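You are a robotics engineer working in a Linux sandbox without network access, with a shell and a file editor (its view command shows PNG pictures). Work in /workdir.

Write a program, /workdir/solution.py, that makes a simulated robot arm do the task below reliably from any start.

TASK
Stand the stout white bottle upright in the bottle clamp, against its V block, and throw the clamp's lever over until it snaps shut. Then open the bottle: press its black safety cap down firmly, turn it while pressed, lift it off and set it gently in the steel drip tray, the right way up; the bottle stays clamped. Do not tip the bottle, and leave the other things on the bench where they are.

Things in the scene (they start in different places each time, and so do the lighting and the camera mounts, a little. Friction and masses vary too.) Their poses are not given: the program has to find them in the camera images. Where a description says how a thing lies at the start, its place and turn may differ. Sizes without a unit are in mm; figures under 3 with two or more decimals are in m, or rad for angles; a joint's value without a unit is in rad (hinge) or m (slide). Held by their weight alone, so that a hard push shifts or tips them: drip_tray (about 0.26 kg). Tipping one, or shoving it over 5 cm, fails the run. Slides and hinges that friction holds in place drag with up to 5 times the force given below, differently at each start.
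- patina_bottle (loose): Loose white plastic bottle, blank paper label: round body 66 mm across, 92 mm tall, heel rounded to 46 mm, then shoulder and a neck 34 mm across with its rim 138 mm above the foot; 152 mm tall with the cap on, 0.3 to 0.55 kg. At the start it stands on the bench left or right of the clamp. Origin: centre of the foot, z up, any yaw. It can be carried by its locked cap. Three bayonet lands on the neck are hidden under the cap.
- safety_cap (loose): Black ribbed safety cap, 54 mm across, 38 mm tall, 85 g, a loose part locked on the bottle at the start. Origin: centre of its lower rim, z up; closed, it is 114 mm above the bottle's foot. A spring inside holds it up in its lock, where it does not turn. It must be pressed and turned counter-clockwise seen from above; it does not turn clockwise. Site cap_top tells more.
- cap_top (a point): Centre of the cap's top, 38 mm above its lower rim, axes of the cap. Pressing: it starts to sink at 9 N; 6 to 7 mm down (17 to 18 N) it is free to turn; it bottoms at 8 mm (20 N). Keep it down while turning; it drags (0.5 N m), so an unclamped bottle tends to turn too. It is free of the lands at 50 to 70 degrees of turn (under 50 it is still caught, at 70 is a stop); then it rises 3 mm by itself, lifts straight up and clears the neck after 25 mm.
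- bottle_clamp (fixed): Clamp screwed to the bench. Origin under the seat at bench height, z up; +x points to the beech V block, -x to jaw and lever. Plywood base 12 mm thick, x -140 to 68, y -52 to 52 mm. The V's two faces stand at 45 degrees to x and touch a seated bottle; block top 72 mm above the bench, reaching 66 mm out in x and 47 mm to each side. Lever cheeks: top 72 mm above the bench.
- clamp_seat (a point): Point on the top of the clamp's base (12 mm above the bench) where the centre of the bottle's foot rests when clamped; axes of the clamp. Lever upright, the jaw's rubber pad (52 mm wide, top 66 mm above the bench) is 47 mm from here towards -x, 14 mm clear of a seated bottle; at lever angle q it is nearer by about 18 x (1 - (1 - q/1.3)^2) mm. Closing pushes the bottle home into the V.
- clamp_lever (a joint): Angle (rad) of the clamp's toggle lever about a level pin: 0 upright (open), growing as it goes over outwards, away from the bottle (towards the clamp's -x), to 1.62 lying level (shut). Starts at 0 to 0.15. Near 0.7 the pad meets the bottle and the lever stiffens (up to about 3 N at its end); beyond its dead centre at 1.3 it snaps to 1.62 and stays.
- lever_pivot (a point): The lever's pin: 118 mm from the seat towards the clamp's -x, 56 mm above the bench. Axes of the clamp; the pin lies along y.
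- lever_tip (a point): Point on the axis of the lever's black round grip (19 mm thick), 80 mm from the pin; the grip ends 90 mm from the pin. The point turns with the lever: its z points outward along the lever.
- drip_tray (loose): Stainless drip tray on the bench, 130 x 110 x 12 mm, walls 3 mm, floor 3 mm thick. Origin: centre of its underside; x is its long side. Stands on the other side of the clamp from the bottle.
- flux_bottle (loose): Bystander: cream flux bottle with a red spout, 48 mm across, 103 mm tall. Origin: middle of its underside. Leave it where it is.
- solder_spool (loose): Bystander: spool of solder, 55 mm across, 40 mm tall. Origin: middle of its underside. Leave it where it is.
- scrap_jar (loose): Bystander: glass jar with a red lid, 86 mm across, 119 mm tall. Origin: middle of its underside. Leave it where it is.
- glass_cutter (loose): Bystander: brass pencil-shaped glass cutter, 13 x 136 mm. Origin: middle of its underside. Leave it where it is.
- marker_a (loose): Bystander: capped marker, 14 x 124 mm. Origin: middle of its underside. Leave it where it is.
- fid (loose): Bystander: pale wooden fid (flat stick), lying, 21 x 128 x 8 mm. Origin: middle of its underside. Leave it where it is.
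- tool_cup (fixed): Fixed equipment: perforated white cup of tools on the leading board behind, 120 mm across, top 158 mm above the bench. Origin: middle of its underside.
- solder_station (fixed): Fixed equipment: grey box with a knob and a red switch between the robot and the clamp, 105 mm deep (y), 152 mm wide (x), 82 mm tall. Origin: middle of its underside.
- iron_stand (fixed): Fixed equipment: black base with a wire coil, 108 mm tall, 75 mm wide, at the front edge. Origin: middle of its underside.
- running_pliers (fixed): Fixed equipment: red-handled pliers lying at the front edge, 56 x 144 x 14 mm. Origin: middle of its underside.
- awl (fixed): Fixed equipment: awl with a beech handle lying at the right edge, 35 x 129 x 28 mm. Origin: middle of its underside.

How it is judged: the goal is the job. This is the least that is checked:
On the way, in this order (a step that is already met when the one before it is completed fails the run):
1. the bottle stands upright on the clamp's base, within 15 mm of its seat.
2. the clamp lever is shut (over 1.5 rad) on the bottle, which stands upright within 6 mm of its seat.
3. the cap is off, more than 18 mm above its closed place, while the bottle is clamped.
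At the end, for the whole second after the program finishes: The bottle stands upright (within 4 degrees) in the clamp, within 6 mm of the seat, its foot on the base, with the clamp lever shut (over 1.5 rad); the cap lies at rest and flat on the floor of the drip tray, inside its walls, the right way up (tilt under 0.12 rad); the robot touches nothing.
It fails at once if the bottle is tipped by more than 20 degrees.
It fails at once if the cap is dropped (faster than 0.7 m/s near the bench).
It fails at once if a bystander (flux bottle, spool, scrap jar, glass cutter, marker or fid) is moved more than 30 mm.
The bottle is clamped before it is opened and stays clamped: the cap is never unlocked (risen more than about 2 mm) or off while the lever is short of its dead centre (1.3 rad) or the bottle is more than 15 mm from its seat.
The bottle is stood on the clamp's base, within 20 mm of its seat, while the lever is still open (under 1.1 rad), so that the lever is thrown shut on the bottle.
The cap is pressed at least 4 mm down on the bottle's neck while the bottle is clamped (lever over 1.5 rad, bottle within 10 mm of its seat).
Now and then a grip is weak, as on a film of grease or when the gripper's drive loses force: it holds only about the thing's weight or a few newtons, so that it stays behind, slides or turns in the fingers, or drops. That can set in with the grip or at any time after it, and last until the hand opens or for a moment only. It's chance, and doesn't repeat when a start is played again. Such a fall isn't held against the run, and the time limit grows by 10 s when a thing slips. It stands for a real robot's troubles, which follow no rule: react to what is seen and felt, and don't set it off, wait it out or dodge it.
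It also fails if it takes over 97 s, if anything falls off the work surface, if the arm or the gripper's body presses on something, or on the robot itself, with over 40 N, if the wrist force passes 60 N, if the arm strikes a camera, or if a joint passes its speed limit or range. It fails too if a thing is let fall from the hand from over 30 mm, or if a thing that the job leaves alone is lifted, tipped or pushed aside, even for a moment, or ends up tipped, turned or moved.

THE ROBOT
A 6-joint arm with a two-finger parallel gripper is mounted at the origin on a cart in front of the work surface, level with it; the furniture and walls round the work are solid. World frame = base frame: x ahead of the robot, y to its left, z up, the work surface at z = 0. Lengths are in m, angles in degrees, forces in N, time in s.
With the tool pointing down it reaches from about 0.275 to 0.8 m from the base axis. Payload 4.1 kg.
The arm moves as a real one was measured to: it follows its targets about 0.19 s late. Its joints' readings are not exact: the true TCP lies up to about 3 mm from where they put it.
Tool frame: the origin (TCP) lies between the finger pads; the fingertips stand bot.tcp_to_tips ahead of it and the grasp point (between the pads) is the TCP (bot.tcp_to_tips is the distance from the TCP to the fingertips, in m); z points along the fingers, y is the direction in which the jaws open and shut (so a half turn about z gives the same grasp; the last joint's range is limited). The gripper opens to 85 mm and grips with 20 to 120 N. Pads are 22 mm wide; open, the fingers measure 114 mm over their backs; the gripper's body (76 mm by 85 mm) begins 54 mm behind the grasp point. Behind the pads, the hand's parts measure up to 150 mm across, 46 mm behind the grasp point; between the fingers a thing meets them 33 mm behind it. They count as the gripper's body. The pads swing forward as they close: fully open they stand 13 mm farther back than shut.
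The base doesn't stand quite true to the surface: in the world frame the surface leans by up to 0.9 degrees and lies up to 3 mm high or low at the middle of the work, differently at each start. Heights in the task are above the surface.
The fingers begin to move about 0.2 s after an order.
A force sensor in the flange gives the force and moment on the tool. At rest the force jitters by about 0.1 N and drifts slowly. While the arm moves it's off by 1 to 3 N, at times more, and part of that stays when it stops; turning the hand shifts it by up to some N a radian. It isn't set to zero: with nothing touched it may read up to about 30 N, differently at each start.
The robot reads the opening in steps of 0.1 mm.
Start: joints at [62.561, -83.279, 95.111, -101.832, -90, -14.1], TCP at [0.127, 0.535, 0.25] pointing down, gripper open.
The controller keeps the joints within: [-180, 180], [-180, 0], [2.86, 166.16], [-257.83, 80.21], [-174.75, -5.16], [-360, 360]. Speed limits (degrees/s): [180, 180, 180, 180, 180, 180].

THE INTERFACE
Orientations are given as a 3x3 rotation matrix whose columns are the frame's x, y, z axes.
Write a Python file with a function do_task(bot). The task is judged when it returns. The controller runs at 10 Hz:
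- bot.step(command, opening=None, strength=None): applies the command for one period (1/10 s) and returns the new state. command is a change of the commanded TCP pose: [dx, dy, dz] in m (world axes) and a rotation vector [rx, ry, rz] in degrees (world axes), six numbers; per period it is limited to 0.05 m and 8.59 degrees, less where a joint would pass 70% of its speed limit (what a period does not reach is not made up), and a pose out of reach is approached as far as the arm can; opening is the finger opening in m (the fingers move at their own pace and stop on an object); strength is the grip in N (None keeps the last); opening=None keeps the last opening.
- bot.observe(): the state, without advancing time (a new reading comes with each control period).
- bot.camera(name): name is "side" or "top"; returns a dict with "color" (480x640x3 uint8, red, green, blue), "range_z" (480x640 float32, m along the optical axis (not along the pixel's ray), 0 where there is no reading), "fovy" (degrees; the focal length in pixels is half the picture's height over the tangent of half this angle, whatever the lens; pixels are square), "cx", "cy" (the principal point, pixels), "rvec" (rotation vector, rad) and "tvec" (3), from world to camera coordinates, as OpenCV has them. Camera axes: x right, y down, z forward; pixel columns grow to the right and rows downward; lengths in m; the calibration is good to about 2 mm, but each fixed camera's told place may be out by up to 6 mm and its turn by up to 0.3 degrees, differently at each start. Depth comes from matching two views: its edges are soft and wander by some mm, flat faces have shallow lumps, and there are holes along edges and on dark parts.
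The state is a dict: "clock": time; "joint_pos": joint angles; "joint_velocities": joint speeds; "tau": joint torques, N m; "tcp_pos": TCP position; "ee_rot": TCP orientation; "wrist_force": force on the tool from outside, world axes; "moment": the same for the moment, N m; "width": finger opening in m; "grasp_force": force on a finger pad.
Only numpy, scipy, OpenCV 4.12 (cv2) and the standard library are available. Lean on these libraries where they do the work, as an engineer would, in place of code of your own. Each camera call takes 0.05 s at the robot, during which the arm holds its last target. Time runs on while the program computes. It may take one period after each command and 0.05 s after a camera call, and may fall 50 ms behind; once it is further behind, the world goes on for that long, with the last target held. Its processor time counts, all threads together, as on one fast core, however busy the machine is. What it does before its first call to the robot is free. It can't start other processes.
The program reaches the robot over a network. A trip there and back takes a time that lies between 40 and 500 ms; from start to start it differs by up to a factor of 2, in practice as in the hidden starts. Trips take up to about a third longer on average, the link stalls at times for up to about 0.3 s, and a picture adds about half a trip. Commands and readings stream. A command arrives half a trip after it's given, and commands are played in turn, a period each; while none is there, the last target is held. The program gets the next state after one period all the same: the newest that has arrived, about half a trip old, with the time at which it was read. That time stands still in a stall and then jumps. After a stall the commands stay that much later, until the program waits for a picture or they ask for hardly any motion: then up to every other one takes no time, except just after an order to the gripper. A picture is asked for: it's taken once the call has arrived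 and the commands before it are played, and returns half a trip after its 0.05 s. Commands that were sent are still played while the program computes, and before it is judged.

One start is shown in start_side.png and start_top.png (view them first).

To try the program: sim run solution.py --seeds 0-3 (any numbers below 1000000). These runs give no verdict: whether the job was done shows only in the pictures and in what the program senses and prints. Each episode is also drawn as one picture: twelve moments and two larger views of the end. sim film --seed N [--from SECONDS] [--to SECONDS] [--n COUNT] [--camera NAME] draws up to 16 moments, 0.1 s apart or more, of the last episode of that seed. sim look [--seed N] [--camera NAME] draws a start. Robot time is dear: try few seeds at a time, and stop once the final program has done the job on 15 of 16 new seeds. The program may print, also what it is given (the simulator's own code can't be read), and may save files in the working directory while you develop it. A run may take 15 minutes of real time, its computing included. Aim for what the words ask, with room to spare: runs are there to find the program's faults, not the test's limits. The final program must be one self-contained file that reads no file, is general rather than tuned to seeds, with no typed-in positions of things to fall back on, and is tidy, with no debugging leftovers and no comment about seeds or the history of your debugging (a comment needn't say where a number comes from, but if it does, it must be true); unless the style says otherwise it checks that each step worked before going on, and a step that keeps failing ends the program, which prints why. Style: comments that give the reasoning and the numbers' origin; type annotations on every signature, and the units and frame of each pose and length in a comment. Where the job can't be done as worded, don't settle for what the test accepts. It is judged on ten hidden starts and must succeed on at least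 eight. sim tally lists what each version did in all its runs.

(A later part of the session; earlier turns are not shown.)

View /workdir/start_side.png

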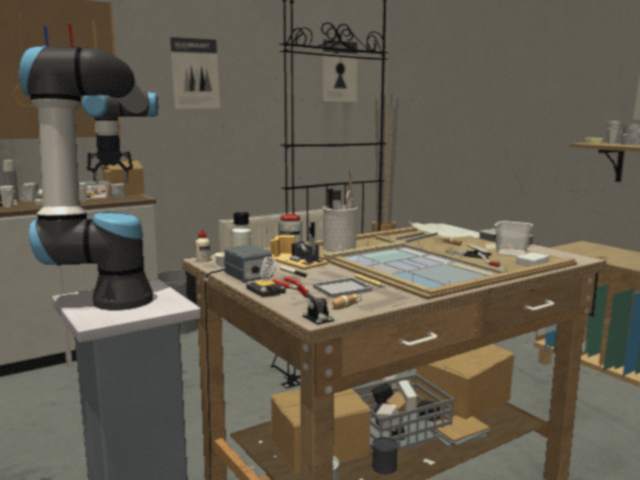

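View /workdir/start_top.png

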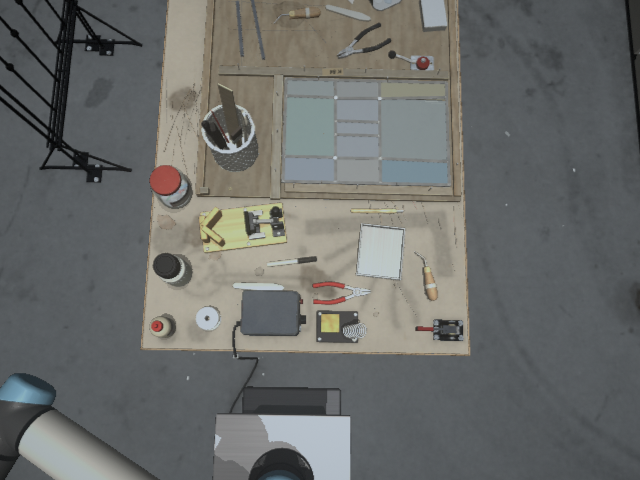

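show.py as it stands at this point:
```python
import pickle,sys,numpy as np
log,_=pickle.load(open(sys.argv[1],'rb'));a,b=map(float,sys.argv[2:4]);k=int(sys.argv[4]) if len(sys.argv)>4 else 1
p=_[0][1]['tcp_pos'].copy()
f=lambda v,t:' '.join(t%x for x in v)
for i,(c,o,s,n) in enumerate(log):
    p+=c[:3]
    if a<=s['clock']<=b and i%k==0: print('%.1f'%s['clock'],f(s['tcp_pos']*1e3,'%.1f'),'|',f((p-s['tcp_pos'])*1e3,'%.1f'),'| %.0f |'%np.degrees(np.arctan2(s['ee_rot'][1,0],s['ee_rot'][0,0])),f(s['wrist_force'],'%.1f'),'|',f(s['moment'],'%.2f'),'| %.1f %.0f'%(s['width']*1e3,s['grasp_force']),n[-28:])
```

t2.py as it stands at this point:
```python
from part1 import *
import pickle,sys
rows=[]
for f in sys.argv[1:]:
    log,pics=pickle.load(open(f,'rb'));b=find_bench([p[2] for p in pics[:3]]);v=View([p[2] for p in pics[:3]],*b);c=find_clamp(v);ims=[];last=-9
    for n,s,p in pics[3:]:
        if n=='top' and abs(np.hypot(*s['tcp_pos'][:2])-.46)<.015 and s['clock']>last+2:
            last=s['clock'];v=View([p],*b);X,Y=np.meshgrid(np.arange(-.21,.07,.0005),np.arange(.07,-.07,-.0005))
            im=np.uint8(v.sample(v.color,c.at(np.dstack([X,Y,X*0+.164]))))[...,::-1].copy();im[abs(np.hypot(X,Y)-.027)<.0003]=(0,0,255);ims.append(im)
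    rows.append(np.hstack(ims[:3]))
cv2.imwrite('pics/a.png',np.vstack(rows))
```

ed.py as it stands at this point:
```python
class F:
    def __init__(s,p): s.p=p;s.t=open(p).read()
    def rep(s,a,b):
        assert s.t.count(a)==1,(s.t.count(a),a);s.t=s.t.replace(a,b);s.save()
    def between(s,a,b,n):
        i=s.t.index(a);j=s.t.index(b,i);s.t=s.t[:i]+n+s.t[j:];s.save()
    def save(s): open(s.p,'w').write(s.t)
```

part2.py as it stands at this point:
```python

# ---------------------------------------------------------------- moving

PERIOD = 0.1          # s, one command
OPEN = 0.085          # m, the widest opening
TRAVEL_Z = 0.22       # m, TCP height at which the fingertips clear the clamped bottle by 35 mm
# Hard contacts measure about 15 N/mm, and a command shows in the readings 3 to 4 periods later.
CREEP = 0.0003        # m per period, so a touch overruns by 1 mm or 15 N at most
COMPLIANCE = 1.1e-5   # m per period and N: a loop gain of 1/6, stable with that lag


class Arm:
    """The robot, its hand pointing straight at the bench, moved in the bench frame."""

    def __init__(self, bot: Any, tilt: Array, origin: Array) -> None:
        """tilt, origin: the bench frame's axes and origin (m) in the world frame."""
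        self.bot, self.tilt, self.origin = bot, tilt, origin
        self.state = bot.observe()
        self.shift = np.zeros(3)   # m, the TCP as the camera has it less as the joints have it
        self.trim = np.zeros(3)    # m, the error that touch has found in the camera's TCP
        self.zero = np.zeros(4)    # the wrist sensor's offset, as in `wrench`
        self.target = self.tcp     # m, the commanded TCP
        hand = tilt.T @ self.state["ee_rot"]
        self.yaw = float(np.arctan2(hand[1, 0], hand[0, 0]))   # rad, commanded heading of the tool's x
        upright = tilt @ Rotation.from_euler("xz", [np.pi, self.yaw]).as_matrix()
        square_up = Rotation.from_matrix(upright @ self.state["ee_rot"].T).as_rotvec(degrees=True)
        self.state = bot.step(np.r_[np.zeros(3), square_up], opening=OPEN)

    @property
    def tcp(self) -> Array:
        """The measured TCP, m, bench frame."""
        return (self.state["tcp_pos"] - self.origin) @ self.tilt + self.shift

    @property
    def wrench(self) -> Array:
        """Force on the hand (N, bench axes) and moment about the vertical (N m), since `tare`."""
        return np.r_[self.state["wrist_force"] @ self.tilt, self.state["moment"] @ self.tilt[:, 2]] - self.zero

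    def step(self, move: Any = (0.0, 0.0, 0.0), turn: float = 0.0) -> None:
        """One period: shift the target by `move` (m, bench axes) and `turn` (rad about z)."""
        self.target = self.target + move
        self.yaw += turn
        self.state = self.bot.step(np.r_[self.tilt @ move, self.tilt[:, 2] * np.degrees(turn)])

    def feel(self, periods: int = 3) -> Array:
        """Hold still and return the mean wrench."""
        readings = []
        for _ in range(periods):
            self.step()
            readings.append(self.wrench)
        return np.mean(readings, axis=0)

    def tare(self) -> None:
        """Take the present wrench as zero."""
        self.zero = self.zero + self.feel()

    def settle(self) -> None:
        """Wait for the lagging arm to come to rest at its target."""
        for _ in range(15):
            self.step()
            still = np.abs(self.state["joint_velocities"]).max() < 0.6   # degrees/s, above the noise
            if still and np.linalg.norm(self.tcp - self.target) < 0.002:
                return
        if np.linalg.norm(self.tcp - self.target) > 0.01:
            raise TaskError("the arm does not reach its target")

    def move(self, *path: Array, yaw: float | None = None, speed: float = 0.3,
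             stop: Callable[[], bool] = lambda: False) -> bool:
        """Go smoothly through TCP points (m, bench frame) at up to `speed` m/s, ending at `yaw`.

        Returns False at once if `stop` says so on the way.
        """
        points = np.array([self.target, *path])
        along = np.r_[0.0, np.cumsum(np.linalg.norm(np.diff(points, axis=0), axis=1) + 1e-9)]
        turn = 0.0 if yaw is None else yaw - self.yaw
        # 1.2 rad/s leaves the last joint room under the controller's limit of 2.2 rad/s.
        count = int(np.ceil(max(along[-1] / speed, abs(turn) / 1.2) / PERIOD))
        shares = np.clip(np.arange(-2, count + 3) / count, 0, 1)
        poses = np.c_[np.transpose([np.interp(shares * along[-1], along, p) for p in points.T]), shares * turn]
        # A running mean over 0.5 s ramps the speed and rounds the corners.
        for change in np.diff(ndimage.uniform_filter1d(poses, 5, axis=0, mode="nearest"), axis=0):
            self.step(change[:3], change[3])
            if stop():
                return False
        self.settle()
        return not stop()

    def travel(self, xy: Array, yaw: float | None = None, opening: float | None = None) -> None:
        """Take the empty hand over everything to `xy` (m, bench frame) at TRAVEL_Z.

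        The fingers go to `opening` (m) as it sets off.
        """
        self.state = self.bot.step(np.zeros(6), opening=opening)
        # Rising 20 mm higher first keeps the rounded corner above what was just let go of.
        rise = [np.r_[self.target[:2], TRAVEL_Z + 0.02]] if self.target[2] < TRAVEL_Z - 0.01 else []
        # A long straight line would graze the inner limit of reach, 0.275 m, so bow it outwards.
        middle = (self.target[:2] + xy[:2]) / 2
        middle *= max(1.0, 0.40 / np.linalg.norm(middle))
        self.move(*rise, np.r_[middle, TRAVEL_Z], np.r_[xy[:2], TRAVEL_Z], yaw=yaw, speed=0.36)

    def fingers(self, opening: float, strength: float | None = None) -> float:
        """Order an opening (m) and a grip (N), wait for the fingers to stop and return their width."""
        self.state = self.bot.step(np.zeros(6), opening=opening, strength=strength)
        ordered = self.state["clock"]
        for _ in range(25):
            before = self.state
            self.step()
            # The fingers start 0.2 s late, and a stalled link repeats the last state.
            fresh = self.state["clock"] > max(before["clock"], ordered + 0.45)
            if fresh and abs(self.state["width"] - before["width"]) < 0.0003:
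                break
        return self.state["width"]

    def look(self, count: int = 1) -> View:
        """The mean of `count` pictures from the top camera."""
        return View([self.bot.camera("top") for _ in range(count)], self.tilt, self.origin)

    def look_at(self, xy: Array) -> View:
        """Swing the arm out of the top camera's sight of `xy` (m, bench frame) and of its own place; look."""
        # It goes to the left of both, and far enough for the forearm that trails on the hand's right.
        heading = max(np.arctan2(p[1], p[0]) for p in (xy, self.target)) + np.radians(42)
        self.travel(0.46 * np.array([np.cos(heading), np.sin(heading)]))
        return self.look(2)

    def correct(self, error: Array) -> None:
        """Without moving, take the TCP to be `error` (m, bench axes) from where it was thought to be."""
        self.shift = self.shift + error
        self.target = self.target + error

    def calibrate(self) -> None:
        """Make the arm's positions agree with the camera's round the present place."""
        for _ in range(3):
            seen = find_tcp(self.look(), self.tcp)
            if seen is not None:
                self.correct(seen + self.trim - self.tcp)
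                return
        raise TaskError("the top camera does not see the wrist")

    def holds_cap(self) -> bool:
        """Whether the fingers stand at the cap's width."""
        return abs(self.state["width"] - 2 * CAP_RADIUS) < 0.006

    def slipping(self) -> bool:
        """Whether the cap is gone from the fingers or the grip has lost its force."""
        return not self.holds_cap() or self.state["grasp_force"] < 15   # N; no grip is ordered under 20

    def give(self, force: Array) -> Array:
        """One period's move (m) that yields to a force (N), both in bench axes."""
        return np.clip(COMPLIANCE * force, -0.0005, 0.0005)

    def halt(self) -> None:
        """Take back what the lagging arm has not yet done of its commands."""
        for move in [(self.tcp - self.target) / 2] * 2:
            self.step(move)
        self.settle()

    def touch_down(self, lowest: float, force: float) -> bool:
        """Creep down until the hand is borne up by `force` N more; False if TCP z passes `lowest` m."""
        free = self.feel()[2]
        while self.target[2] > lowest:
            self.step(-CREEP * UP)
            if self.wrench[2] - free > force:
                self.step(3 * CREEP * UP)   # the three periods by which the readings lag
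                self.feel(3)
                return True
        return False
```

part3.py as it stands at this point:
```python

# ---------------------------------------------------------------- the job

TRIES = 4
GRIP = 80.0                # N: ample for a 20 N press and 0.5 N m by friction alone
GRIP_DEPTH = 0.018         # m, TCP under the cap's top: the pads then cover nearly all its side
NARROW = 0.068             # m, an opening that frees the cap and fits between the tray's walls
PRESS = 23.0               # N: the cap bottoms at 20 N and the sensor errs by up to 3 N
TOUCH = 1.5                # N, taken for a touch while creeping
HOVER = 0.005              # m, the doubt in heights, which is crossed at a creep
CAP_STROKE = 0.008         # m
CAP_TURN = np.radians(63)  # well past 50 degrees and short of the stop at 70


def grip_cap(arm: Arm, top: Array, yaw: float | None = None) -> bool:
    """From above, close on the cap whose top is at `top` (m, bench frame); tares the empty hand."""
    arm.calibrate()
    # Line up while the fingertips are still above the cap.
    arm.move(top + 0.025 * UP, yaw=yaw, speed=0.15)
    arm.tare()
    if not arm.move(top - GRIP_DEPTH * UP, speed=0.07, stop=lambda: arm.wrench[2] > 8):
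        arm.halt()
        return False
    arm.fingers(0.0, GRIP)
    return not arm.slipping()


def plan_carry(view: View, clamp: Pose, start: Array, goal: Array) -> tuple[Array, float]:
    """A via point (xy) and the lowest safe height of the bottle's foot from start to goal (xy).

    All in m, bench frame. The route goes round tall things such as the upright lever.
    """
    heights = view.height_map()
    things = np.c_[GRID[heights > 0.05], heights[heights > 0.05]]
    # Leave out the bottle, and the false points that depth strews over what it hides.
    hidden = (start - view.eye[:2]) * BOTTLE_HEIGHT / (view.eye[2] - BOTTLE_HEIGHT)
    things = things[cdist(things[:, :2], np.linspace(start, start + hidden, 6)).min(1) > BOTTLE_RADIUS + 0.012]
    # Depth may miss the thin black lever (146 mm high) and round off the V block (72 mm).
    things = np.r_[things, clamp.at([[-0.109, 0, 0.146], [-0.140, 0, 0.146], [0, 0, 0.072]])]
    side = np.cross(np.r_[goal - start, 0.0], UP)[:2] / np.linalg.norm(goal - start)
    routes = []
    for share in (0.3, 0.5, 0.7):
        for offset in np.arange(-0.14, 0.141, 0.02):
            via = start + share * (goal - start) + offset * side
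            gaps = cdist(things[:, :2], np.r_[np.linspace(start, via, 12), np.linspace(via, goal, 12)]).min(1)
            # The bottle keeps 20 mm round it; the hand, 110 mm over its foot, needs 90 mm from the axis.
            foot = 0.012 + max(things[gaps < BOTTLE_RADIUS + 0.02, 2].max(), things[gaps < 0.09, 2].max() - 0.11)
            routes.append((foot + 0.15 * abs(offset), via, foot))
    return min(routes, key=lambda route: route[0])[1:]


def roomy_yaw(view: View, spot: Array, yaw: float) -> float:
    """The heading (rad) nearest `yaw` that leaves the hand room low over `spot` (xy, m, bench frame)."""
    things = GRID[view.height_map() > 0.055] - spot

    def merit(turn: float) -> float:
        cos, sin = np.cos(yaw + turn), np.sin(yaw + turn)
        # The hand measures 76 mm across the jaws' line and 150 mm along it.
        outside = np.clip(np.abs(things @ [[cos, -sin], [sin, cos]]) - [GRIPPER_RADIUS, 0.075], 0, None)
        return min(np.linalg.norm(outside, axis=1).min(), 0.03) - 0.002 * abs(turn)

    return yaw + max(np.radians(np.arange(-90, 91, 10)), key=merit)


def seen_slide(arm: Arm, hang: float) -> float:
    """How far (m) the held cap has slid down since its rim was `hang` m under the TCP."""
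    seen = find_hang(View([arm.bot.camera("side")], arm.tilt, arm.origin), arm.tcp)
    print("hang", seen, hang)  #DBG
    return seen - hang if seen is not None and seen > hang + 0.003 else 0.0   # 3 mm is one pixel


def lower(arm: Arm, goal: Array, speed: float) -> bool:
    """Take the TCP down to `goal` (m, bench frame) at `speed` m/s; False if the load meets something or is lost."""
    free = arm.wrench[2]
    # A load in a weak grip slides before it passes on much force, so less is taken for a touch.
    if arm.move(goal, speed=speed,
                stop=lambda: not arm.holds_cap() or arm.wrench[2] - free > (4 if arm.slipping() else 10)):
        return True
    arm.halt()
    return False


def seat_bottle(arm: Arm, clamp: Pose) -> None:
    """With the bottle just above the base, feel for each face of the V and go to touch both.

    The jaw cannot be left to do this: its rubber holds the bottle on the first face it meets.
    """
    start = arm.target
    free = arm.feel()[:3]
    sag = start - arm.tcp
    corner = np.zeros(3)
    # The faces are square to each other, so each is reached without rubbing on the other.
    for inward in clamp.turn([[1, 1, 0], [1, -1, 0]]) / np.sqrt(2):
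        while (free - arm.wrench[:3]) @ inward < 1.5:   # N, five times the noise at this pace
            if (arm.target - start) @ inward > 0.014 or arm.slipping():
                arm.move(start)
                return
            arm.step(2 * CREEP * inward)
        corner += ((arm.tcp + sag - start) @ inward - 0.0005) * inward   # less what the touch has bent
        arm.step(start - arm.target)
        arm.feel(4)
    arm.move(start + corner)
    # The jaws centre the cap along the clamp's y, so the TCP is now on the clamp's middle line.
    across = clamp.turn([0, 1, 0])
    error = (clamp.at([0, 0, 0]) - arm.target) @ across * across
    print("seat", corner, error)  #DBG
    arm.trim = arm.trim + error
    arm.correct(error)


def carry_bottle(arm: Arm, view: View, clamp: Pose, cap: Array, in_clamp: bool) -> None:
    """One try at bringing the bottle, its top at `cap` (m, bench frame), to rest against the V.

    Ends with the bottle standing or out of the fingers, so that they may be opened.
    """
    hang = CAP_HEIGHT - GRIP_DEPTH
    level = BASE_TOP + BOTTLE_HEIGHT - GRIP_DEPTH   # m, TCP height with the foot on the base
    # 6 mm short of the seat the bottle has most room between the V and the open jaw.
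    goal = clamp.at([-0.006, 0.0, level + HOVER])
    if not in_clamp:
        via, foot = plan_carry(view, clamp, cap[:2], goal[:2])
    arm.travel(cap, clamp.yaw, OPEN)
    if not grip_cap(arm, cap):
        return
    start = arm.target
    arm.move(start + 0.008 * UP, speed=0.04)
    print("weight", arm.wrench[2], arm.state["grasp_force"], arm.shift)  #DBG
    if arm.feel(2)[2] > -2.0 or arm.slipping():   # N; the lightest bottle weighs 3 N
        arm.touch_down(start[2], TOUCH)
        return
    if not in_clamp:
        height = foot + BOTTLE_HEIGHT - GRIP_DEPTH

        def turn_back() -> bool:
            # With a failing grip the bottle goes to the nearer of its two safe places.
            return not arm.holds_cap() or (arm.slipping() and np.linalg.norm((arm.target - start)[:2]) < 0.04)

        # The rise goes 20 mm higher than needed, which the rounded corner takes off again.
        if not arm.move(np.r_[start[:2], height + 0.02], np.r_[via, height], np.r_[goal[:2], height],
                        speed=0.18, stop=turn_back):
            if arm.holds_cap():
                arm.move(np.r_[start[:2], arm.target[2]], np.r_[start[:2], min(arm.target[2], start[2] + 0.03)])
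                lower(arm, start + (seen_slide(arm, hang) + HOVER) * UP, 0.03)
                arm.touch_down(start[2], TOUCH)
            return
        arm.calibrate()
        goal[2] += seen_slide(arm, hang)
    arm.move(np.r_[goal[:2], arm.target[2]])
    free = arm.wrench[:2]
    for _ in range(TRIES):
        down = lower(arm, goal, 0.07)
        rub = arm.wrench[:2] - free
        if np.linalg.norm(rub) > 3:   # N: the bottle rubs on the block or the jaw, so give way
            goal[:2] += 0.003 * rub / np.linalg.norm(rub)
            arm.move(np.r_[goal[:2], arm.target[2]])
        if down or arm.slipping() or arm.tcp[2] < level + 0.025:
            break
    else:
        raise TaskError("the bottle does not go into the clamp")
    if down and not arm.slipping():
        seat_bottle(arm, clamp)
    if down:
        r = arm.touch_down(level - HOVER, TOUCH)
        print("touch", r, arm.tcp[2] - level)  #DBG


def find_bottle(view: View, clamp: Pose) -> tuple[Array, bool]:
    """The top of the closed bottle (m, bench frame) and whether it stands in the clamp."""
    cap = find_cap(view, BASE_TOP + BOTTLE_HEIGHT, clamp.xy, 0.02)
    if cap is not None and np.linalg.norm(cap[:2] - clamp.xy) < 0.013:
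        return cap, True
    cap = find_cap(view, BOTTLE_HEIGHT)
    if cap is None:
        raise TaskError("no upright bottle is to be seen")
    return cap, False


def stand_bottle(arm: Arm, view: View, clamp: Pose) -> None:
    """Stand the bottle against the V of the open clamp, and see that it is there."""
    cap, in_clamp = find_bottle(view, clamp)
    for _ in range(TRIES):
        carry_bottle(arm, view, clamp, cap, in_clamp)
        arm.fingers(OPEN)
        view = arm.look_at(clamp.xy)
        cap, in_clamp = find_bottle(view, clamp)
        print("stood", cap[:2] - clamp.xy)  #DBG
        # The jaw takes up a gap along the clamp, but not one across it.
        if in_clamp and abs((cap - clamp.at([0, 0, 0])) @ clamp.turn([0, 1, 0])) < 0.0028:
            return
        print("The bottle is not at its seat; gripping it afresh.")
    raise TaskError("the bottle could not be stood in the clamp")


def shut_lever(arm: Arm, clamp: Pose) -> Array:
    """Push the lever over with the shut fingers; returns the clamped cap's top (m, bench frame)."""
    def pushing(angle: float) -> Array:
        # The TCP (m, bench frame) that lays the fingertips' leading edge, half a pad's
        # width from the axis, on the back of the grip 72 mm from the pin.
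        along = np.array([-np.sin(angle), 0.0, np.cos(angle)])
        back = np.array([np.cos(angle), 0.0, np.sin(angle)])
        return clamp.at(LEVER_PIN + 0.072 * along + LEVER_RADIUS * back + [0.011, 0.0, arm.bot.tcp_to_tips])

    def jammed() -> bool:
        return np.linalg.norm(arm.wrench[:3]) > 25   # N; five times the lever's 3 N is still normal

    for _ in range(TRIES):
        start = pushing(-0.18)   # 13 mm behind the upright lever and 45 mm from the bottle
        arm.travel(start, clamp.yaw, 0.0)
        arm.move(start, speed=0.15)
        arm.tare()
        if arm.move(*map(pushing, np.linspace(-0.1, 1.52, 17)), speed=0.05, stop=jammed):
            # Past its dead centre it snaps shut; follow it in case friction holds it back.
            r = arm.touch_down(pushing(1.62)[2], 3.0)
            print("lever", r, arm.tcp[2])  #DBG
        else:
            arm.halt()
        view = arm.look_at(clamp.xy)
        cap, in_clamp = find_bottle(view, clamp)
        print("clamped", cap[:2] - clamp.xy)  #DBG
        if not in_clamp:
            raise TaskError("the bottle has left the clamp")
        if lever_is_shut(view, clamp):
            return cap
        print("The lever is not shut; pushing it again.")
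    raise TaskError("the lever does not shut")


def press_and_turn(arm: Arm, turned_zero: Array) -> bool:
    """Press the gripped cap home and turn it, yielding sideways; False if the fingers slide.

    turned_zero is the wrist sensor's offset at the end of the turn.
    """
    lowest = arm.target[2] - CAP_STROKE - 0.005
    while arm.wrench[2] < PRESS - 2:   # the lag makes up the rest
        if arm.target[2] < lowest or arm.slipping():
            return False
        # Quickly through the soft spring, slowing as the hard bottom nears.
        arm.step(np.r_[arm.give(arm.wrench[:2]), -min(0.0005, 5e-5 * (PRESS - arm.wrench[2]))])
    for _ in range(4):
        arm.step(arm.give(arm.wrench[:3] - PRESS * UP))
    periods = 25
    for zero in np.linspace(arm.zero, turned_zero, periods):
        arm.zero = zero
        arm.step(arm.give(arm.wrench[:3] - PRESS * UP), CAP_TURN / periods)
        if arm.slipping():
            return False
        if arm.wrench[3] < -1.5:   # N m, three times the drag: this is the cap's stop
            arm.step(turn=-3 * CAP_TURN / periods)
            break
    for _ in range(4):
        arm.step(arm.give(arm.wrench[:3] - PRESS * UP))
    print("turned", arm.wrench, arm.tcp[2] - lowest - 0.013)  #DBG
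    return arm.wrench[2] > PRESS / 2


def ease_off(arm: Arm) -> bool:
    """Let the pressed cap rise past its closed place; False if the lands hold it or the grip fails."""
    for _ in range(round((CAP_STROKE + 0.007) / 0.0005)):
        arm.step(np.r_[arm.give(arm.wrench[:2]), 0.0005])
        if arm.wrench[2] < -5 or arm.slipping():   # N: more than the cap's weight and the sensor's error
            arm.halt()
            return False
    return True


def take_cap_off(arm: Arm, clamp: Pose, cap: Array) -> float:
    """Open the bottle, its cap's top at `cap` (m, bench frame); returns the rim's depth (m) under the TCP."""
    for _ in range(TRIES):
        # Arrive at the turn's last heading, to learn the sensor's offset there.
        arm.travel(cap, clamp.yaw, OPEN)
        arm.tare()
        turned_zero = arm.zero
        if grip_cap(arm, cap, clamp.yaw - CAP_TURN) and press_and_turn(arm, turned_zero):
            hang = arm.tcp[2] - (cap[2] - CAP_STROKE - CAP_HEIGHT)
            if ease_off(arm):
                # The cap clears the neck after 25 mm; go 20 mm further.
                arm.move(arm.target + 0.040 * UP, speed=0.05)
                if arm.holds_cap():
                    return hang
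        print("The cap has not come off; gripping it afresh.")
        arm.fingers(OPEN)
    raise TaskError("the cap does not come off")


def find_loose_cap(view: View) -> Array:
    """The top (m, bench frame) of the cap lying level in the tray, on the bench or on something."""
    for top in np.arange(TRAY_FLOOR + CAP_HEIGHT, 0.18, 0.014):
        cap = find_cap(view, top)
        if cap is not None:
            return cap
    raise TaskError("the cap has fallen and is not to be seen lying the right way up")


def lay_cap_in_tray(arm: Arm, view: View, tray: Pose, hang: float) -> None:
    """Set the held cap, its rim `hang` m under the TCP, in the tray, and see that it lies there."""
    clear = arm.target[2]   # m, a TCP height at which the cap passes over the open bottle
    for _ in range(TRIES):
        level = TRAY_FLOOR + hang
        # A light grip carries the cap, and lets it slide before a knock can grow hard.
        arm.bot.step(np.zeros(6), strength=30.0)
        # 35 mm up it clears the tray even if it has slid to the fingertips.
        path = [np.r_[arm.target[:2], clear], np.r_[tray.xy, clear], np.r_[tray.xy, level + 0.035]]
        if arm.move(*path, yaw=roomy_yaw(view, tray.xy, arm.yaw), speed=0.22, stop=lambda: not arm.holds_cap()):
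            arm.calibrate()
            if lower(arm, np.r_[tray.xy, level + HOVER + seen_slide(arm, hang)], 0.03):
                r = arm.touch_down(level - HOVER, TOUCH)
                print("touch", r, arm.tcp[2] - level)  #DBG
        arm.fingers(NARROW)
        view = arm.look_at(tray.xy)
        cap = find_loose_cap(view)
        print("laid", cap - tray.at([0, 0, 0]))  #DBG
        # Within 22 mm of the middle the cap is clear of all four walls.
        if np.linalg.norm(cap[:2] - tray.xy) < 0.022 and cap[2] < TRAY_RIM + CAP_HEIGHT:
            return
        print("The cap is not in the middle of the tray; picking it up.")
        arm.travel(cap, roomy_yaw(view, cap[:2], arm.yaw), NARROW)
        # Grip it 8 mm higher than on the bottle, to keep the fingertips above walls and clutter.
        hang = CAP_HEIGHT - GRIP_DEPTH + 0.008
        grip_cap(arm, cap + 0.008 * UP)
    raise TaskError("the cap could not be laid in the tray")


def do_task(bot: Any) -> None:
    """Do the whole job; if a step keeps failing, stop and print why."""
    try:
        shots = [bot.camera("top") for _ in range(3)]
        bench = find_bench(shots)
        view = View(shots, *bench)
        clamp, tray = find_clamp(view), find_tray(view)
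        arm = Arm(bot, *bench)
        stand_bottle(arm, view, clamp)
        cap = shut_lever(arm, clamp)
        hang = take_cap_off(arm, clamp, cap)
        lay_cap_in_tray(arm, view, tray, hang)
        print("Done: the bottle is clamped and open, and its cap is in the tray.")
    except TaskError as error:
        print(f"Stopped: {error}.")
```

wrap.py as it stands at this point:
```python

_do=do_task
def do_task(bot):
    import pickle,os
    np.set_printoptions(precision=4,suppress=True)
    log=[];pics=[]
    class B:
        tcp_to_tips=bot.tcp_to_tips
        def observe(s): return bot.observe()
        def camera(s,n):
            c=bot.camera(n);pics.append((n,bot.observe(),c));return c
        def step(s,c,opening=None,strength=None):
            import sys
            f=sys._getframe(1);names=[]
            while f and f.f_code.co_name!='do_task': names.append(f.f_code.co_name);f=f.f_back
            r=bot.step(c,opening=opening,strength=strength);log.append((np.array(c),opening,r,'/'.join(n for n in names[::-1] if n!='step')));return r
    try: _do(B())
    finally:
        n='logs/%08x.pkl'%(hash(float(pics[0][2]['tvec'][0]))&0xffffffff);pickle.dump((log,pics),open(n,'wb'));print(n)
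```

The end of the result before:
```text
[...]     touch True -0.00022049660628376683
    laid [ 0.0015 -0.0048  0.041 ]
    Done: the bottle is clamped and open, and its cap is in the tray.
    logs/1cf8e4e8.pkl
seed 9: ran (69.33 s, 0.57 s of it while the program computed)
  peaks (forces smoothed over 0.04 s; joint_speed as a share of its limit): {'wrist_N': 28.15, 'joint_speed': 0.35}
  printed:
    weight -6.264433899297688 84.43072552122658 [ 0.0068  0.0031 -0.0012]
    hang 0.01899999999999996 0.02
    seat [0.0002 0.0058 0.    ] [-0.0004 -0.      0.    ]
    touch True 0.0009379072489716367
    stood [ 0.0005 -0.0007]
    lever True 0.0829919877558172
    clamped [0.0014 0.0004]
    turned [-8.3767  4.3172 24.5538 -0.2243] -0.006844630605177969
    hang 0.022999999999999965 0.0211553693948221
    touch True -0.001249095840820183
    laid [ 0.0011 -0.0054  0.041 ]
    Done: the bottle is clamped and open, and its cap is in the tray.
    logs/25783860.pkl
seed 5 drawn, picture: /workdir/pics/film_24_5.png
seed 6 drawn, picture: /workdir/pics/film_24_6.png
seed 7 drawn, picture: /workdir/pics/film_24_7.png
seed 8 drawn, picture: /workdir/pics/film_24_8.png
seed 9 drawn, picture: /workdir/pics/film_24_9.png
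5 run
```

```bash
cd /workdir; L=logs/25783860.pkl; python3 show.py $L 14 21 3 | cut -c1-120; echo; python3 show.py $L 45 57 3 | cut -c1-120; python3 t2.py logs/{25783860,1cf8e4e8,0c27c460}.pkl
```

View /workdir/pics/a.png

```text
14.0 588.2 143.0 146.5 | -0.8 1.0 0.5 | 92 | -5.5 -3.6 -12.5 | 0.16 -0.18 -0.04 | 53.3 84 tle/carry_bottle/seat_bottle
14.3 586.9 144.2 146.5 | -0.9 1.1 0.5 | 92 | -4.6 -3.5 -13.1 | 0.16 -0.16 -0.02 | 53.3 84 tle/carry_bottle/seat_bottle
14.6 585.7 145.4 146.6 | -1.0 1.1 0.4 | 92 | -3.7 -4.5 -12.1 | -0.06 -0.58 -0.03 | 53.3 84 tle/carry_bottle/seat_bottle
14.9 587.1 144.1 146.5 | 2.0 -1.7 0.4 | 92 | -4.7 -3.6 -12.4 | 0.09 -0.19 -0.03 | 53.3 85 arry_bottle/seat_bottle/feel
15.2 588.8 142.5 146.5 | 0.8 0.4 0.5 | 92 | -5.6 -3.0 -12.2 | 0.15 -0.17 -0.05 | 53.3 85 tle/carry_bottle/seat_bottle
15.5 589.5 143.1 146.4 | 1.3 1.1 0.5 | 92 | -5.5 -3.3 -12.3 | 0.15 -0.15 -0.03 | 53.3 85 tle/carry_bottle/seat_bottle
15.8 590.7 144.4 146.4 | 1.3 1.1 0.5 | 92 | -5.3 -3.3 -12.4 | 0.15 -0.16 -0.04 | 53.3 85 tle/carry_bottle/seat_bottle
16.1 591.9 145.7 146.4 | 1.3 1.1 0.5 | 92 | -5.9 -3.4 -12.3 | 0.12 -0.10 -0.04 | 53.3 85 tle/carry_bottle/seat_bottle
16.4 592.4 146.1 146.3 | -3.3 -3.7 0.6 | 92 | -7.3 -4.4 -13.0 | -0.33 0.29 -0.05 | 53.3 85 arry_bottle/seat_bottle/feel
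16.7 589.1 142.7 146.5 | -0.0 -0.3 0.5 | 92 | -5.3 -3.5 -12.7 | 0.16 -0.16 -0.04 | 53.3 85 arry_bottle/seat_bottle/feel
17.0 588.9 143.2 146.5 | 0.4 2.7 0.4 | 92 | -5.6 -3.9 -12.9 | 0.15 -0.16 -0.04 | 53.3 85 arry_bottle/seat_bottle/move
17.3 589.0 146.4 146.4 | 0.3 1.8 0.5 | 92 | -5.5 -4.1 -13.0 | 0.16 -0.16 -0.04 | 53.3 85 ttle/seat_bottle/move/settle
17.6 589.1 148.1 146.4 | 0.3 0.1 0.5 | 92 | -5.3 -3.5 -11.8 | 0.15 -0.16 -0.03 | 53.3 85 carry_bottle/touch_down/feel
17.9 589.1 148.2 146.4 | 0.3 0.0 0.2 | 92 | -5.4 -3.7 -11.7 | 0.14 -0.17 -0.03 | 53.3 85 ttle/carry_bottle/touch_down
18.2 589.1 148.2 146.0 | 0.2 0.0 -0.3 | 92 | -5.3 -3.6 -11.8 | 0.14 -0.16 -0.02 | 53.3 85 ttle/carry_bottle/touch_down
18.5 589.1 148.2 145.1 | 0.3 0.0 -0.3 | 92 | -5.4 -3.4 -11.9 | 0.12 -0.18 -0.03 | 53.3 85 ttle/carry_bottle/touch_down
18.8 589.1 148.2 144.2 | 0.3 0.0 -0.3 | 92 | -5.2 -3.0 -11.7 | 0.12 -0.18 -0.03 | 53.3 85 ttle/carry_bottle/touch_down
19.1 589.1 148.2 143.3 | 0.3 0.0 -0.3 | 92 | -5.5 -3.9 -11.8 | 0.11 -0.15 -0.04 | 53.3 85 ttle/carry_bottle/touch_down
19.4 589.2 148.2 142.7 | 0.2 0.0 0.6 | 92 | -6.9 -3.5 -6.8 | 0.05 0.39 -0.03 | 53.3 85 ttle/carry_bottle/touch_down
19.7 589.1 148.2 142.8 | 0.2 0.0 0.5 | 92 | -5.5 -3.6 -10.9 | 0.10 -0.06 -0.04 | 53.3 85 carry_bottle/touch_down/feel
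20.0 589.1 148.2 142.8 | 0.3 0.0 0.5 | 92 | -5.5 -3.1 -8.5 | 0.15 -0.07 -0.02 | 55.7 0 stand_bottle/fingers
20.3 589.3 148.2 143.3 | 0.0 0.0 0.0 | 92 | -5.3 -3.4 -7.6 | 0.15 -0.15 -0.03 | 85.0 0 stand_bottle/fingers
20.6 589.3 148.2 143.3 | 0.1 0.1 7.2 | 92 | -5.3 -3.3 -7.6 | 0.17 -0.15 -0.04 | 85.0 0 d_bottle/look_at/travel/move
20.9 589.3 148.3 150.4 | -10.3 7.8 50.3 | 92 | -5.2 -2.7 -8.4 | 0.15 -0.15 -0.04 | 85.0 0 d_bottle/look_at/travel/move

45.2 591.3 150.3 138.7 | -0.4 -0.6 -2.3 | 29 | -12.6 0.3 8.1 | 1.66 1.50 0.13 | 53.3 83 take_cap_off/press_and_turn
45.5 591.2 150.5 137.5 | -0.4 -0.6 -2.2 | 29 | -11.1 -0.2 8.3 | 1.49 1.25 0.19 | 53.3 83 take_cap_off/press_and_turn
45.9 591.1 150.5 136.6 | -0.5 -0.6 -2.2 | 29 | -11.6 -0.9 10.3 | 1.36 1.30 0.20 | 53.3 83 take_cap_off/press_and_turn
46.1 591.0 150.6 135.9 | -0.6 -0.5 -2.2 | 29 | -11.0 -1.5 11.2 | 1.29 1.26 0.20 | 53.3 83 take_cap_off/press_and_turn
46.5 590.9 150.7 135.2 | -0.7 -0.5 -2.1 | 29 | -11.0 -1.4 12.1 | 1.23 1.19 0.17 | 53.3 83 take_cap_off/press_and_turn
46.8 590.8 150.8 134.8 | -0.7 -0.5 -2.1 | 29 | -10.3 -1.8 12.4 | 1.16 1.09 0.18 | 53.3 83 take_cap_off/press_and_turn
47.0 590.8 150.9 134.4 | -0.8 -0.5 -2.1 | 29 | -10.3 -1.9 12.7 | 1.09 1.02 0.19 | 53.3 83 take_cap_off/press_and_turn
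47.4 590.7 150.9 134.0 | -0.8 -0.4 -2.0 | 29 | -10.1 -2.0 13.9 | 1.06 0.98 0.19 | 53.3 83 take_cap_off/press_and_turn
47.6 590.7 150.9 134.0 | -0.9 -0.4 -2.0 | 29 | -10.0 -2.5 15.7 | 0.95 1.00 0.18 | 53.3 83 take_cap_off/press_and_turn
48.0 590.6 151.0 133.9 | -1.0 -0.4 -2.0 | 30 | -7.8 -1.8 13.9 | 1.01 0.47 -0.00 | 53.3 83 take_cap_off/press_and_turn
48.2 590.6 151.1 133.9 | -1.0 -0.4 -2.0 | 37 | -6.8 -1.4 13.4 | 0.94 0.11 -0.04 | 53.3 83 take_cap_off/press_and_turn
48.5 590.7 151.1 133.9 | -1.1 -0.3 -2.1 | 45 | -6.8 -1.9 13.6 | 0.84 0.12 -0.04 | 53.3 83 take_cap_off/press_and_turn
48.9 590.6 151.3 133.9 | -1.0 -0.4 -2.1 | 52 | -7.5 -1.2 14.0 | 1.16 0.50 -0.12 | 53.3 83 take_cap_off/press_and_turn
49.1 590.4 151.5 133.9 | -0.9 -0.6 -2.1 | 60 | -10.4 0.9 16.6 | 1.46 1.35 -0.20 | 53.3 84 take_cap_off/press_and_turn
49.5 590.2 151.6 133.9 | -0.9 -0.5 -2.0 | 68 | -11.8 1.3 16.9 | 1.37 1.57 -0.20 | 53.3 84 take_cap_off/press_and_turn
49.8 590.0 151.8 133.9 | -0.9 -0.5 -2.0 | 75 | -10.5 1.3 15.6 | 1.48 1.34 -0.24 | 53.3 84 take_cap_off/press_and_turn
50.0 589.6 152.0 133.8 | -0.7 -0.6 -2.0 | 83 | -13.5 2.1 17.1 | 1.54 2.23 -0.33 | 53.3 84 take_cap_off/press_and_turn
50.4 589.3 152.1 133.8 | -0.6 -0.6 -1.9 | 90 | -14.9 1.7 17.4 | 1.41 2.74 -0.32 | 53.3 84 take_cap_off/press_and_turn
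50.6 589.1 152.2 133.9 | -0.7 -0.5 -1.4 | 92 | -13.2 1.3 16.1 | 1.24 2.18 -0.28 | 53.3 84 take_cap_off/ease_off
51.0 588.8 152.2 134.2 | -0.6 -0.4 -0.2 | 92 | -8.9 0.6 8.7 | 1.07 0.95 -0.18 | 53.3 83 take_cap_off/ease_off
51.2 588.7 152.3 135.6 | -0.6 -0.3 -0.1 | 92 | -7.3 -0.1 6.6 | 0.95 0.53 -0.17 | 53.3 83 take_cap_off/ease_off
51.5 588.7 152.3 137.0 | -0.6 -0.2 0.0 | 92 | -6.2 -0.5 5.2 | 0.85 0.27 -0.16 | 53.3 83 take_cap_off/ease_off
51.9 588.6 152.4 138.4 | -0.6 -0.2 0.1 | 92 | -5.9 -0.9 3.5 | 0.77 0.07 -0.16 | 53.3 83 take_cap_off/ease_off
52.1 588.6 152.4 139.8 | -0.5 -0.2 0.3 | 92 | -5.4 -1.3 2.1 | 0.71 -0.06 -0.13 | 53.3 82 take_cap_off/ease_off
52.5 588.5 152.5 141.1 | -0.4 -0.2 0.4 | 92 | -5.3 -1.5 0.1 | 0.61 -0.08 -0.12 | 53.3 82 take_cap_off/ease_off
52.8 588.5 152.5 142.5 | -0.4 -0.1 0.5 | 92 | -4.6 -1.9 -1.2 | 0.58 -0.25 -0.10 | 53.3 82 take_cap_off/ease_off
53.0 588.5 152.5 143.8 | -0.3 -0.1 0.7 | 92 | -4.6 -2.1 -3.2 | 0.55 -0.32 -0.10 | 53.3 83 take_cap_off/ease_off
53.4 588.5 152.6 145.2 | -0.2 -0.1 0.8 | 92 | -4.2 -2.2 -5.4 | 0.50 -0.36 -0.08 | 53.3 83 take_cap_off/ease_off
53.6 588.2 152.5 146.1 | 0.1 0.0 1.8 | 92 | -5.5 -3.2 -9.9 | 0.19 -0.16 -0.04 | 53.3 84 take_cap_off/move
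54.0 588.2 152.5 148.9 | 0.2 0.0 7.0 | 92 | -5.5 -3.5 -9.3 | 0.18 -0.14 -0.03 | 53.3 84 take_cap_off/move
54.2 588.3 152.6 158.0 | 0.2 0.1 11.2 | 92 | -6.0 -2.8 -9.4 | 0.16 -0.16 -0.04 | 53.3 84 take_cap_off/move
54.5 588.5 152.7 171.1 | 0.1 0.1 10.6 | 92 | -5.0 -3.3 -9.1 | 0.17 -0.17 -0.03 | 53.3 84 take_cap_off/move
54.9 588.6 152.7 182.3 | 0.1 0.0 4.7 | 92 | -5.7 -3.2 -9.0 | 0.17 -0.17 -0.05 | 53.3 84 take_cap_off/move
55.1 588.7 152.7 186.6 | 0.0 0.0 0.4 | 92 | -5.5 -3.4 -9.5 | 0.18 -0.16 -0.03 | 53.3 84 take_cap_off/move/settle
55.5 588.6 152.2 186.9 | -1.6 -12.4 0.2 | 92 | -5.2 -3.0 -9.2 | 0.21 -0.18 -0.03 | 53.3 84 lay_cap_in_tray/move
55.8 586.0 131.9 187.1 | -5.9 -44.0 0.4 | 92 | -4.8 -1.3 -9.3 | 0.25 -0.17 -0.04 | 53.3 84 lay_cap_in_tray/move
56.0 579.2 77.9 187.6 | -7.7 -54.8 0.5 | 92 | -3.5 -2.8 -9.4 | 0.17 -0.17 -0.03 | 53.3 84 lay_cap_in_tray/move
56.4 570.7 13.7 188.1 | -7.9 -55.4 0.5 | 92 | -5.4 -2.1 -9.3 | 0.16 -0.16 -0.05 | 53.3 84 lay_cap_in_tray/move
56.6 562.1 -51.0 188.6 | -7.9 -55.5 0.5 | 92 | -6.2 -3.0 -9.3 | 0.16 -0.16 -0.05 | 53.3 84 lay_cap_in_tray/move
57.0 553.5 -115.8 189.1 | -7.9 -55.6 0.5 | 92 | -5.9 -2.6 -8.5 | 0.15 -0.16 -0.03 | 53.3 84 lay_cap_in_tray/move
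```

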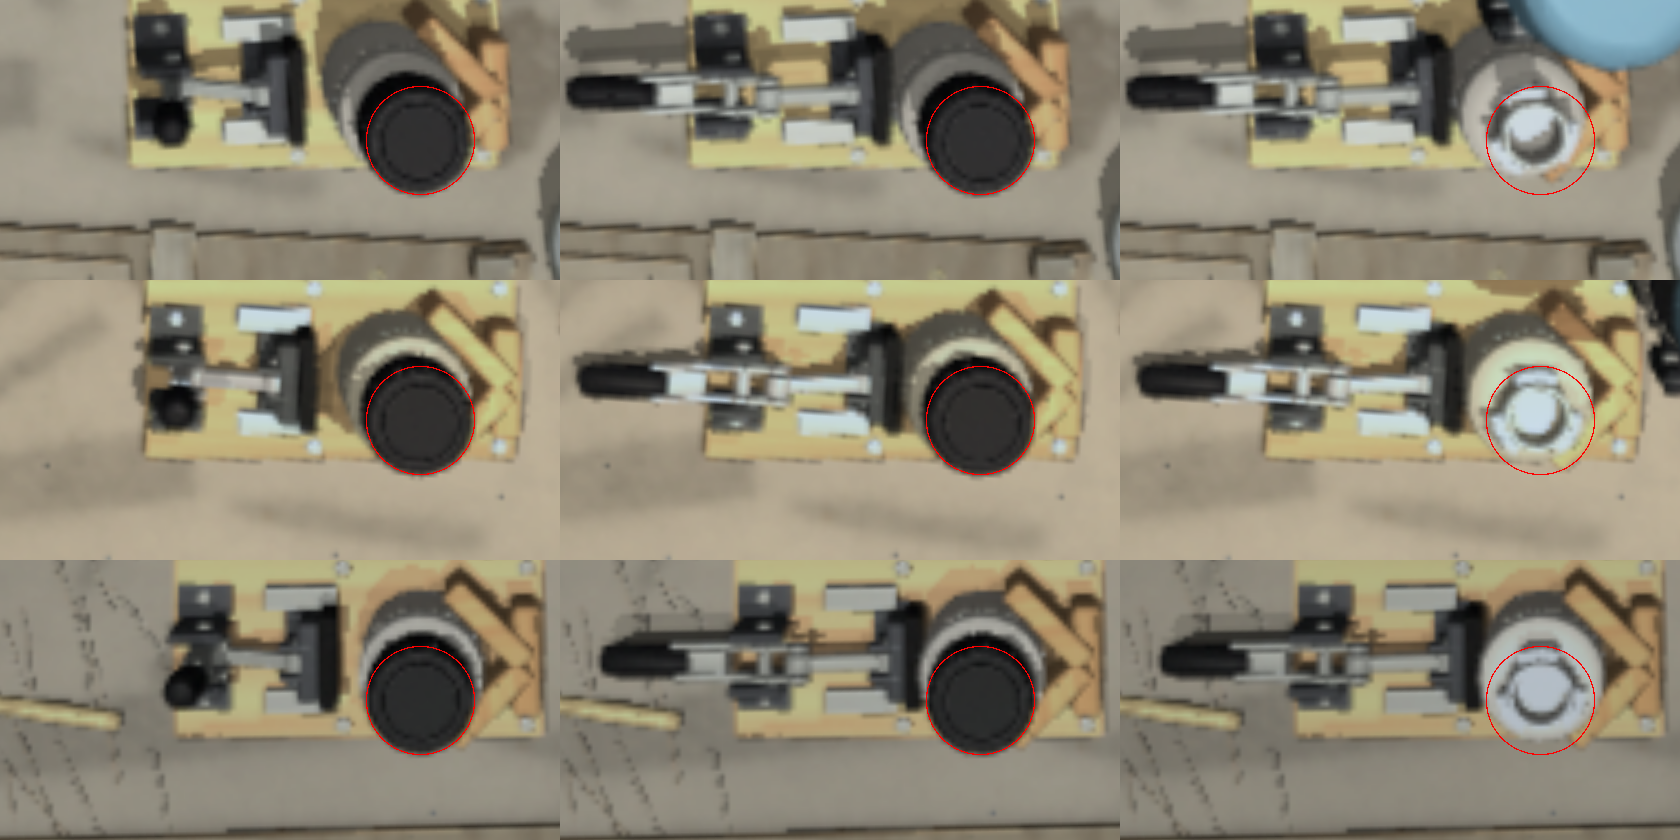

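```bash
cd /workdir; python3 - <<'E'
from ed import F
f=F('part2.py')
f.between('    def fingers','    def look(','''    def fingers(self, opening: float, strength: float | None = None) -> None:
        """Order an opening (m) and a grip (N); wait until the fingers get there or stop on something."""
        start = self.state["width"]
        self.state = self.bot.step(np.zeros(6), opening=opening, strength=strength)
        for _ in range(20):
            before = self.state
            self.step()
            width = self.state["width"]
            # Neither fingers that have yet to start nor a stalled link's repeated state is a stop.
            stopped = (abs(width - start) > 0.003 and self.state["clock"] > before["clock"]
                       and abs(width - before["width"]) < 0.0003)
            if stopped or abs(width - opening) < 0.001:
                return

''')
f=F('part3.py')
f.between('def plan_carry','    side = np.cross','''def find_obstacles(view: View, clamp: Pose, bottle: Array) -> Array:
    """Top points (n, 3) of all tall things but the bottle standing at `bottle` (xy); m, bench frame."""
    heights = view.height_map()
    things = np.c_[GRID[heights > 0.05], heights[heights > 0.05]]
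    # With the bottle go the false points that depth strews over what it hides.
    hidden = (bottle - view.eye[:2]) * BOTTLE_HEIGHT / (view.eye[2] - BOTTLE_HEIGHT)
    gaps = cdist(things[:, :2], np.linspace(bottle, bottle + hidden, 6)).min(1)
    # Depth may miss the thin black lever (146 mm high) and round off the V block (72 mm).
    known = clamp.at([[-0.109, 0, 0.146], [-0.140, 0, 0.146], [0, 0, 0.072]])
    return np.r_[things[gaps > BOTTLE_RADIUS + 0.012], known]


def plan_carry(things: Array, start: Array, goal: Array) -> tuple[Array, float]:
    """A via point (xy) and the lowest safe height of the bottle's foot from start to goal (xy).

    All in m, bench frame. The route goes round the tallest of `things`, such as the upright lever.
    """
''')
f.rep('def carry_bottle(arm: Arm, view: View,','def carry_bottle(arm: Arm, things: Array,')
f.rep('plan_carry(view, clamp, cap[:2], goal[:2])','plan_carry(things, cap[:2], goal[:2])')
f.rep('''    for _ in range(TRIES):
        carry_bottle(arm, view,''','''    things = find_obstacles(view, clamp, cap[:2])
    for _ in range(TRIES):
        carry_bottle(arm, things,''')
f.rep('''    Ends with the bottle standing or out of the fingers, so that they may be opened.''','''    `things` are the obstacles' tops (m, bench frame). Ends with the bottle standing or
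    out of the fingers, so that they may be opened.''')
f.rep('''def shut_lever(arm: Arm, clamp: Pose) -> Array:
    """Push the lever over with the shut fingers; returns the clamped cap's top (m, bench frame)."""''','''def shut_lever(arm: Arm, clamp: Pose) -> None:
    """Push the lever over with the shut fingers, and see that it is shut on the bottle."""''')
f.rep('''        if not in_clamp:
            raise TaskError("the bottle has left the clamp")
        if lever_is_shut(view, clamp):
            return cap''','''        if not in_clamp or np.linalg.norm(cap[:2] - clamp.xy) > 0.006:
            raise TaskError("the bottle has left its seat")
        if lever_is_shut(view, clamp):
            return''')
f.between('def take_cap_off','    for _ in range(TRIES)','''def lift_clear(arm: Arm) -> bool:
    """Lift the freed cap off the neck; if the grip fails, bring it back down and return False."""
    start = arm.target
    if arm.move(start + 0.040 * UP, speed=0.05, stop=arm.slipping):   # 20 mm more than the neck needs
        return True
    if arm.holds_cap():
        lower(arm, start, 0.04)
    return False


def take_cap_off(arm: Arm, clamp: Pose) -> float:
    """Open the clamped bottle; returns how far (m) the held cap's rim is under the TCP."""
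    cap = clamp.at([0.0, 0.0, BASE_TOP + BOTTLE_HEIGHT])   # its top, m, bench frame
''')
f.between('            if ease_off(arm):','        print("The cap has not come off','''            if ease_off(arm) and lift_clear(arm):
                return hang
''')
f.rep('''        cap = shut_lever(arm, clamp)
        hang = take_cap_off(arm, clamp, cap)''','''        shut_lever(arm, clamp)
        hang = take_cap_off(arm, clamp)''')
f.rep('''        view = arm.look_at(tray.xy)
        cap = find_loose_cap(view)''','''        now = arm.look_at(tray.xy)
        cap = find_loose_cap(now)''')
f.rep('roomy_yaw(view, cap[:2], arm.yaw)','roomy_yaw(now, cap[:2], arm.yaw)')
f=F('wrap.py')
f.rep("            r=bot.step(c,opening=opening,strength=strength);","            c,opening=fault(names,np.array(c,float),opening,bot.observe())\n            r=bot.step(c,opening=opening,strength=strength);")
E
cat > f0.py <<'E'
def fault(n,c,o,s): return c,o
E
cat > f1.py <<'E'
# half a turn only on the first try (cap stays caught); then the cap is let go beside the tray
K={'t':0,'l':0}
def fault(n,c,o,s):
    if 'press_and_turn' in n and c[5]>1:
        K['t']+=1
    if 'ease_off' in n: globals()['CAP_TURN']=np.radians(63)
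    if 'lay_cap_in_tray' in n:
        K['l']+=1
        if K['l']==13: o=.07
    return c,o
CAP_TURN=np.radians(33)
E
cat > f2.py <<'E'
# bottle let go at lift-off; V probing skipped and 4 mm off on the next try; cap let go as it is lifted
K={'c':0,'l':0,'s':0}
_seat=seat_bottle
def seat_bottle(arm,clamp):
    K['s']+=1
    if K['s']>1: _seat(arm,clamp)
    else: arm.move(arm.target+clamp.turn([0,.0045,0]))
def fault(n,c,o,s):
    if n[:3]==['step','move','carry_bottle']:
        K['c']+=1
        if K['c']==7: o=.07
    if 'lift_clear' in n:
        K['l']+=1
        if K['l']==3: o=.07
    return c,o
E
cat part1.py part2.py part3.py f1.py wrap.py > dev.py; sim run dev.py --seeds 10;cat part1.py part2.py part3.py f2.py wrap.py > dev.py; sim run dev.py --seeds 11
```

```text
seed 10: ran (90.31 s, 0.45 s of it while the program computed)
  peaks (forces smoothed over 0.04 s; joint_speed as a share of its limit): {'wrist_N': 27.07, 'joint_speed': 0.35}
  printed:
    weight -5.228175394892595 84.11662825383246 [ 0.0008 -0.0001 -0.0071]
    hang 0.014999999999999958 0.02
    seat [-0.0003  0.0059  0.    ] [-0.0005 -0.0001  0.    ]
    touch True -0.0015767910497086757
    stood [0.001  0.0008]
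    lever True 0.086233774327334
    clamped [0.0008 0.001 ]
    turned [ 0.6201  1.0182 23.6083 -0.1311] -0.007887982108570989
    The cap has not come off; gripping it afresh.
    turned [-1.2439  1.9495 22.5233 -1.0885] -0.003030181940807246
    The cap has not come off; gripping it afresh.
    The cap has not come off; gripping it afresh.
    The cap has not come off; gripping it afresh.
    Stopped: the cap does not come off.
    logs/f6219990.pkl
seed 10 drawn, picture: /workdir/pics/film_25_10.png
1 run
seed 11: stopped at 117.01 s: out of time (117.01 s, 0.52 s of it while the program computed)
  peaks (forces smoothed over 0.04 s; joint_speed as a share of its limit): {'wrist_N': 26.45, 'joint_speed': 0.35}
  printed:
    weight -3.550210890412264 3.116328820074159 [-0.0079 -0.0009 -0.0008]
    stood [0.016 0.163]
    The bottle is not at its seat; gripping it afresh.
    weight -5.244188995597334 84.38307860400528 [-0.0077 -0.0004 -0.0017]
    hang 0.01799999999999996 0.02
    touch True 0.0005785233671280476
    stood [-0.0063 -0.0069]
    The bottle is not at its seat; gripping it afresh.
    weight -5.939110174203581 84.40538568771444 [-0.0075 -0.0007 -0.0008]
    seat [0.0016 0.0057 0.    ] [-0.0013  0.0001  0.    ]
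    touch True 0.0005131037433004915
    stood [ 0.0008 -0.0006]
    lever True 0.08354726384318362
    clamped [ 0.001  -0.0004]
    The cap has not come off; gripping it afresh.
    turned [ 0.6651  1.5917 23.2157 -0.192 ] -0.007774020894376498
    The cap has not come off; gripping it afresh.
    turned [ 0.9244  2.6188 23.1193 -1.2853] -0.010874152681291787
    The cap has not come off; gripping it afresh.
    logs/e94949c0.pkl
seed 11 drawn, picture: /workdir/pics/film_26_11.png
1 run
```

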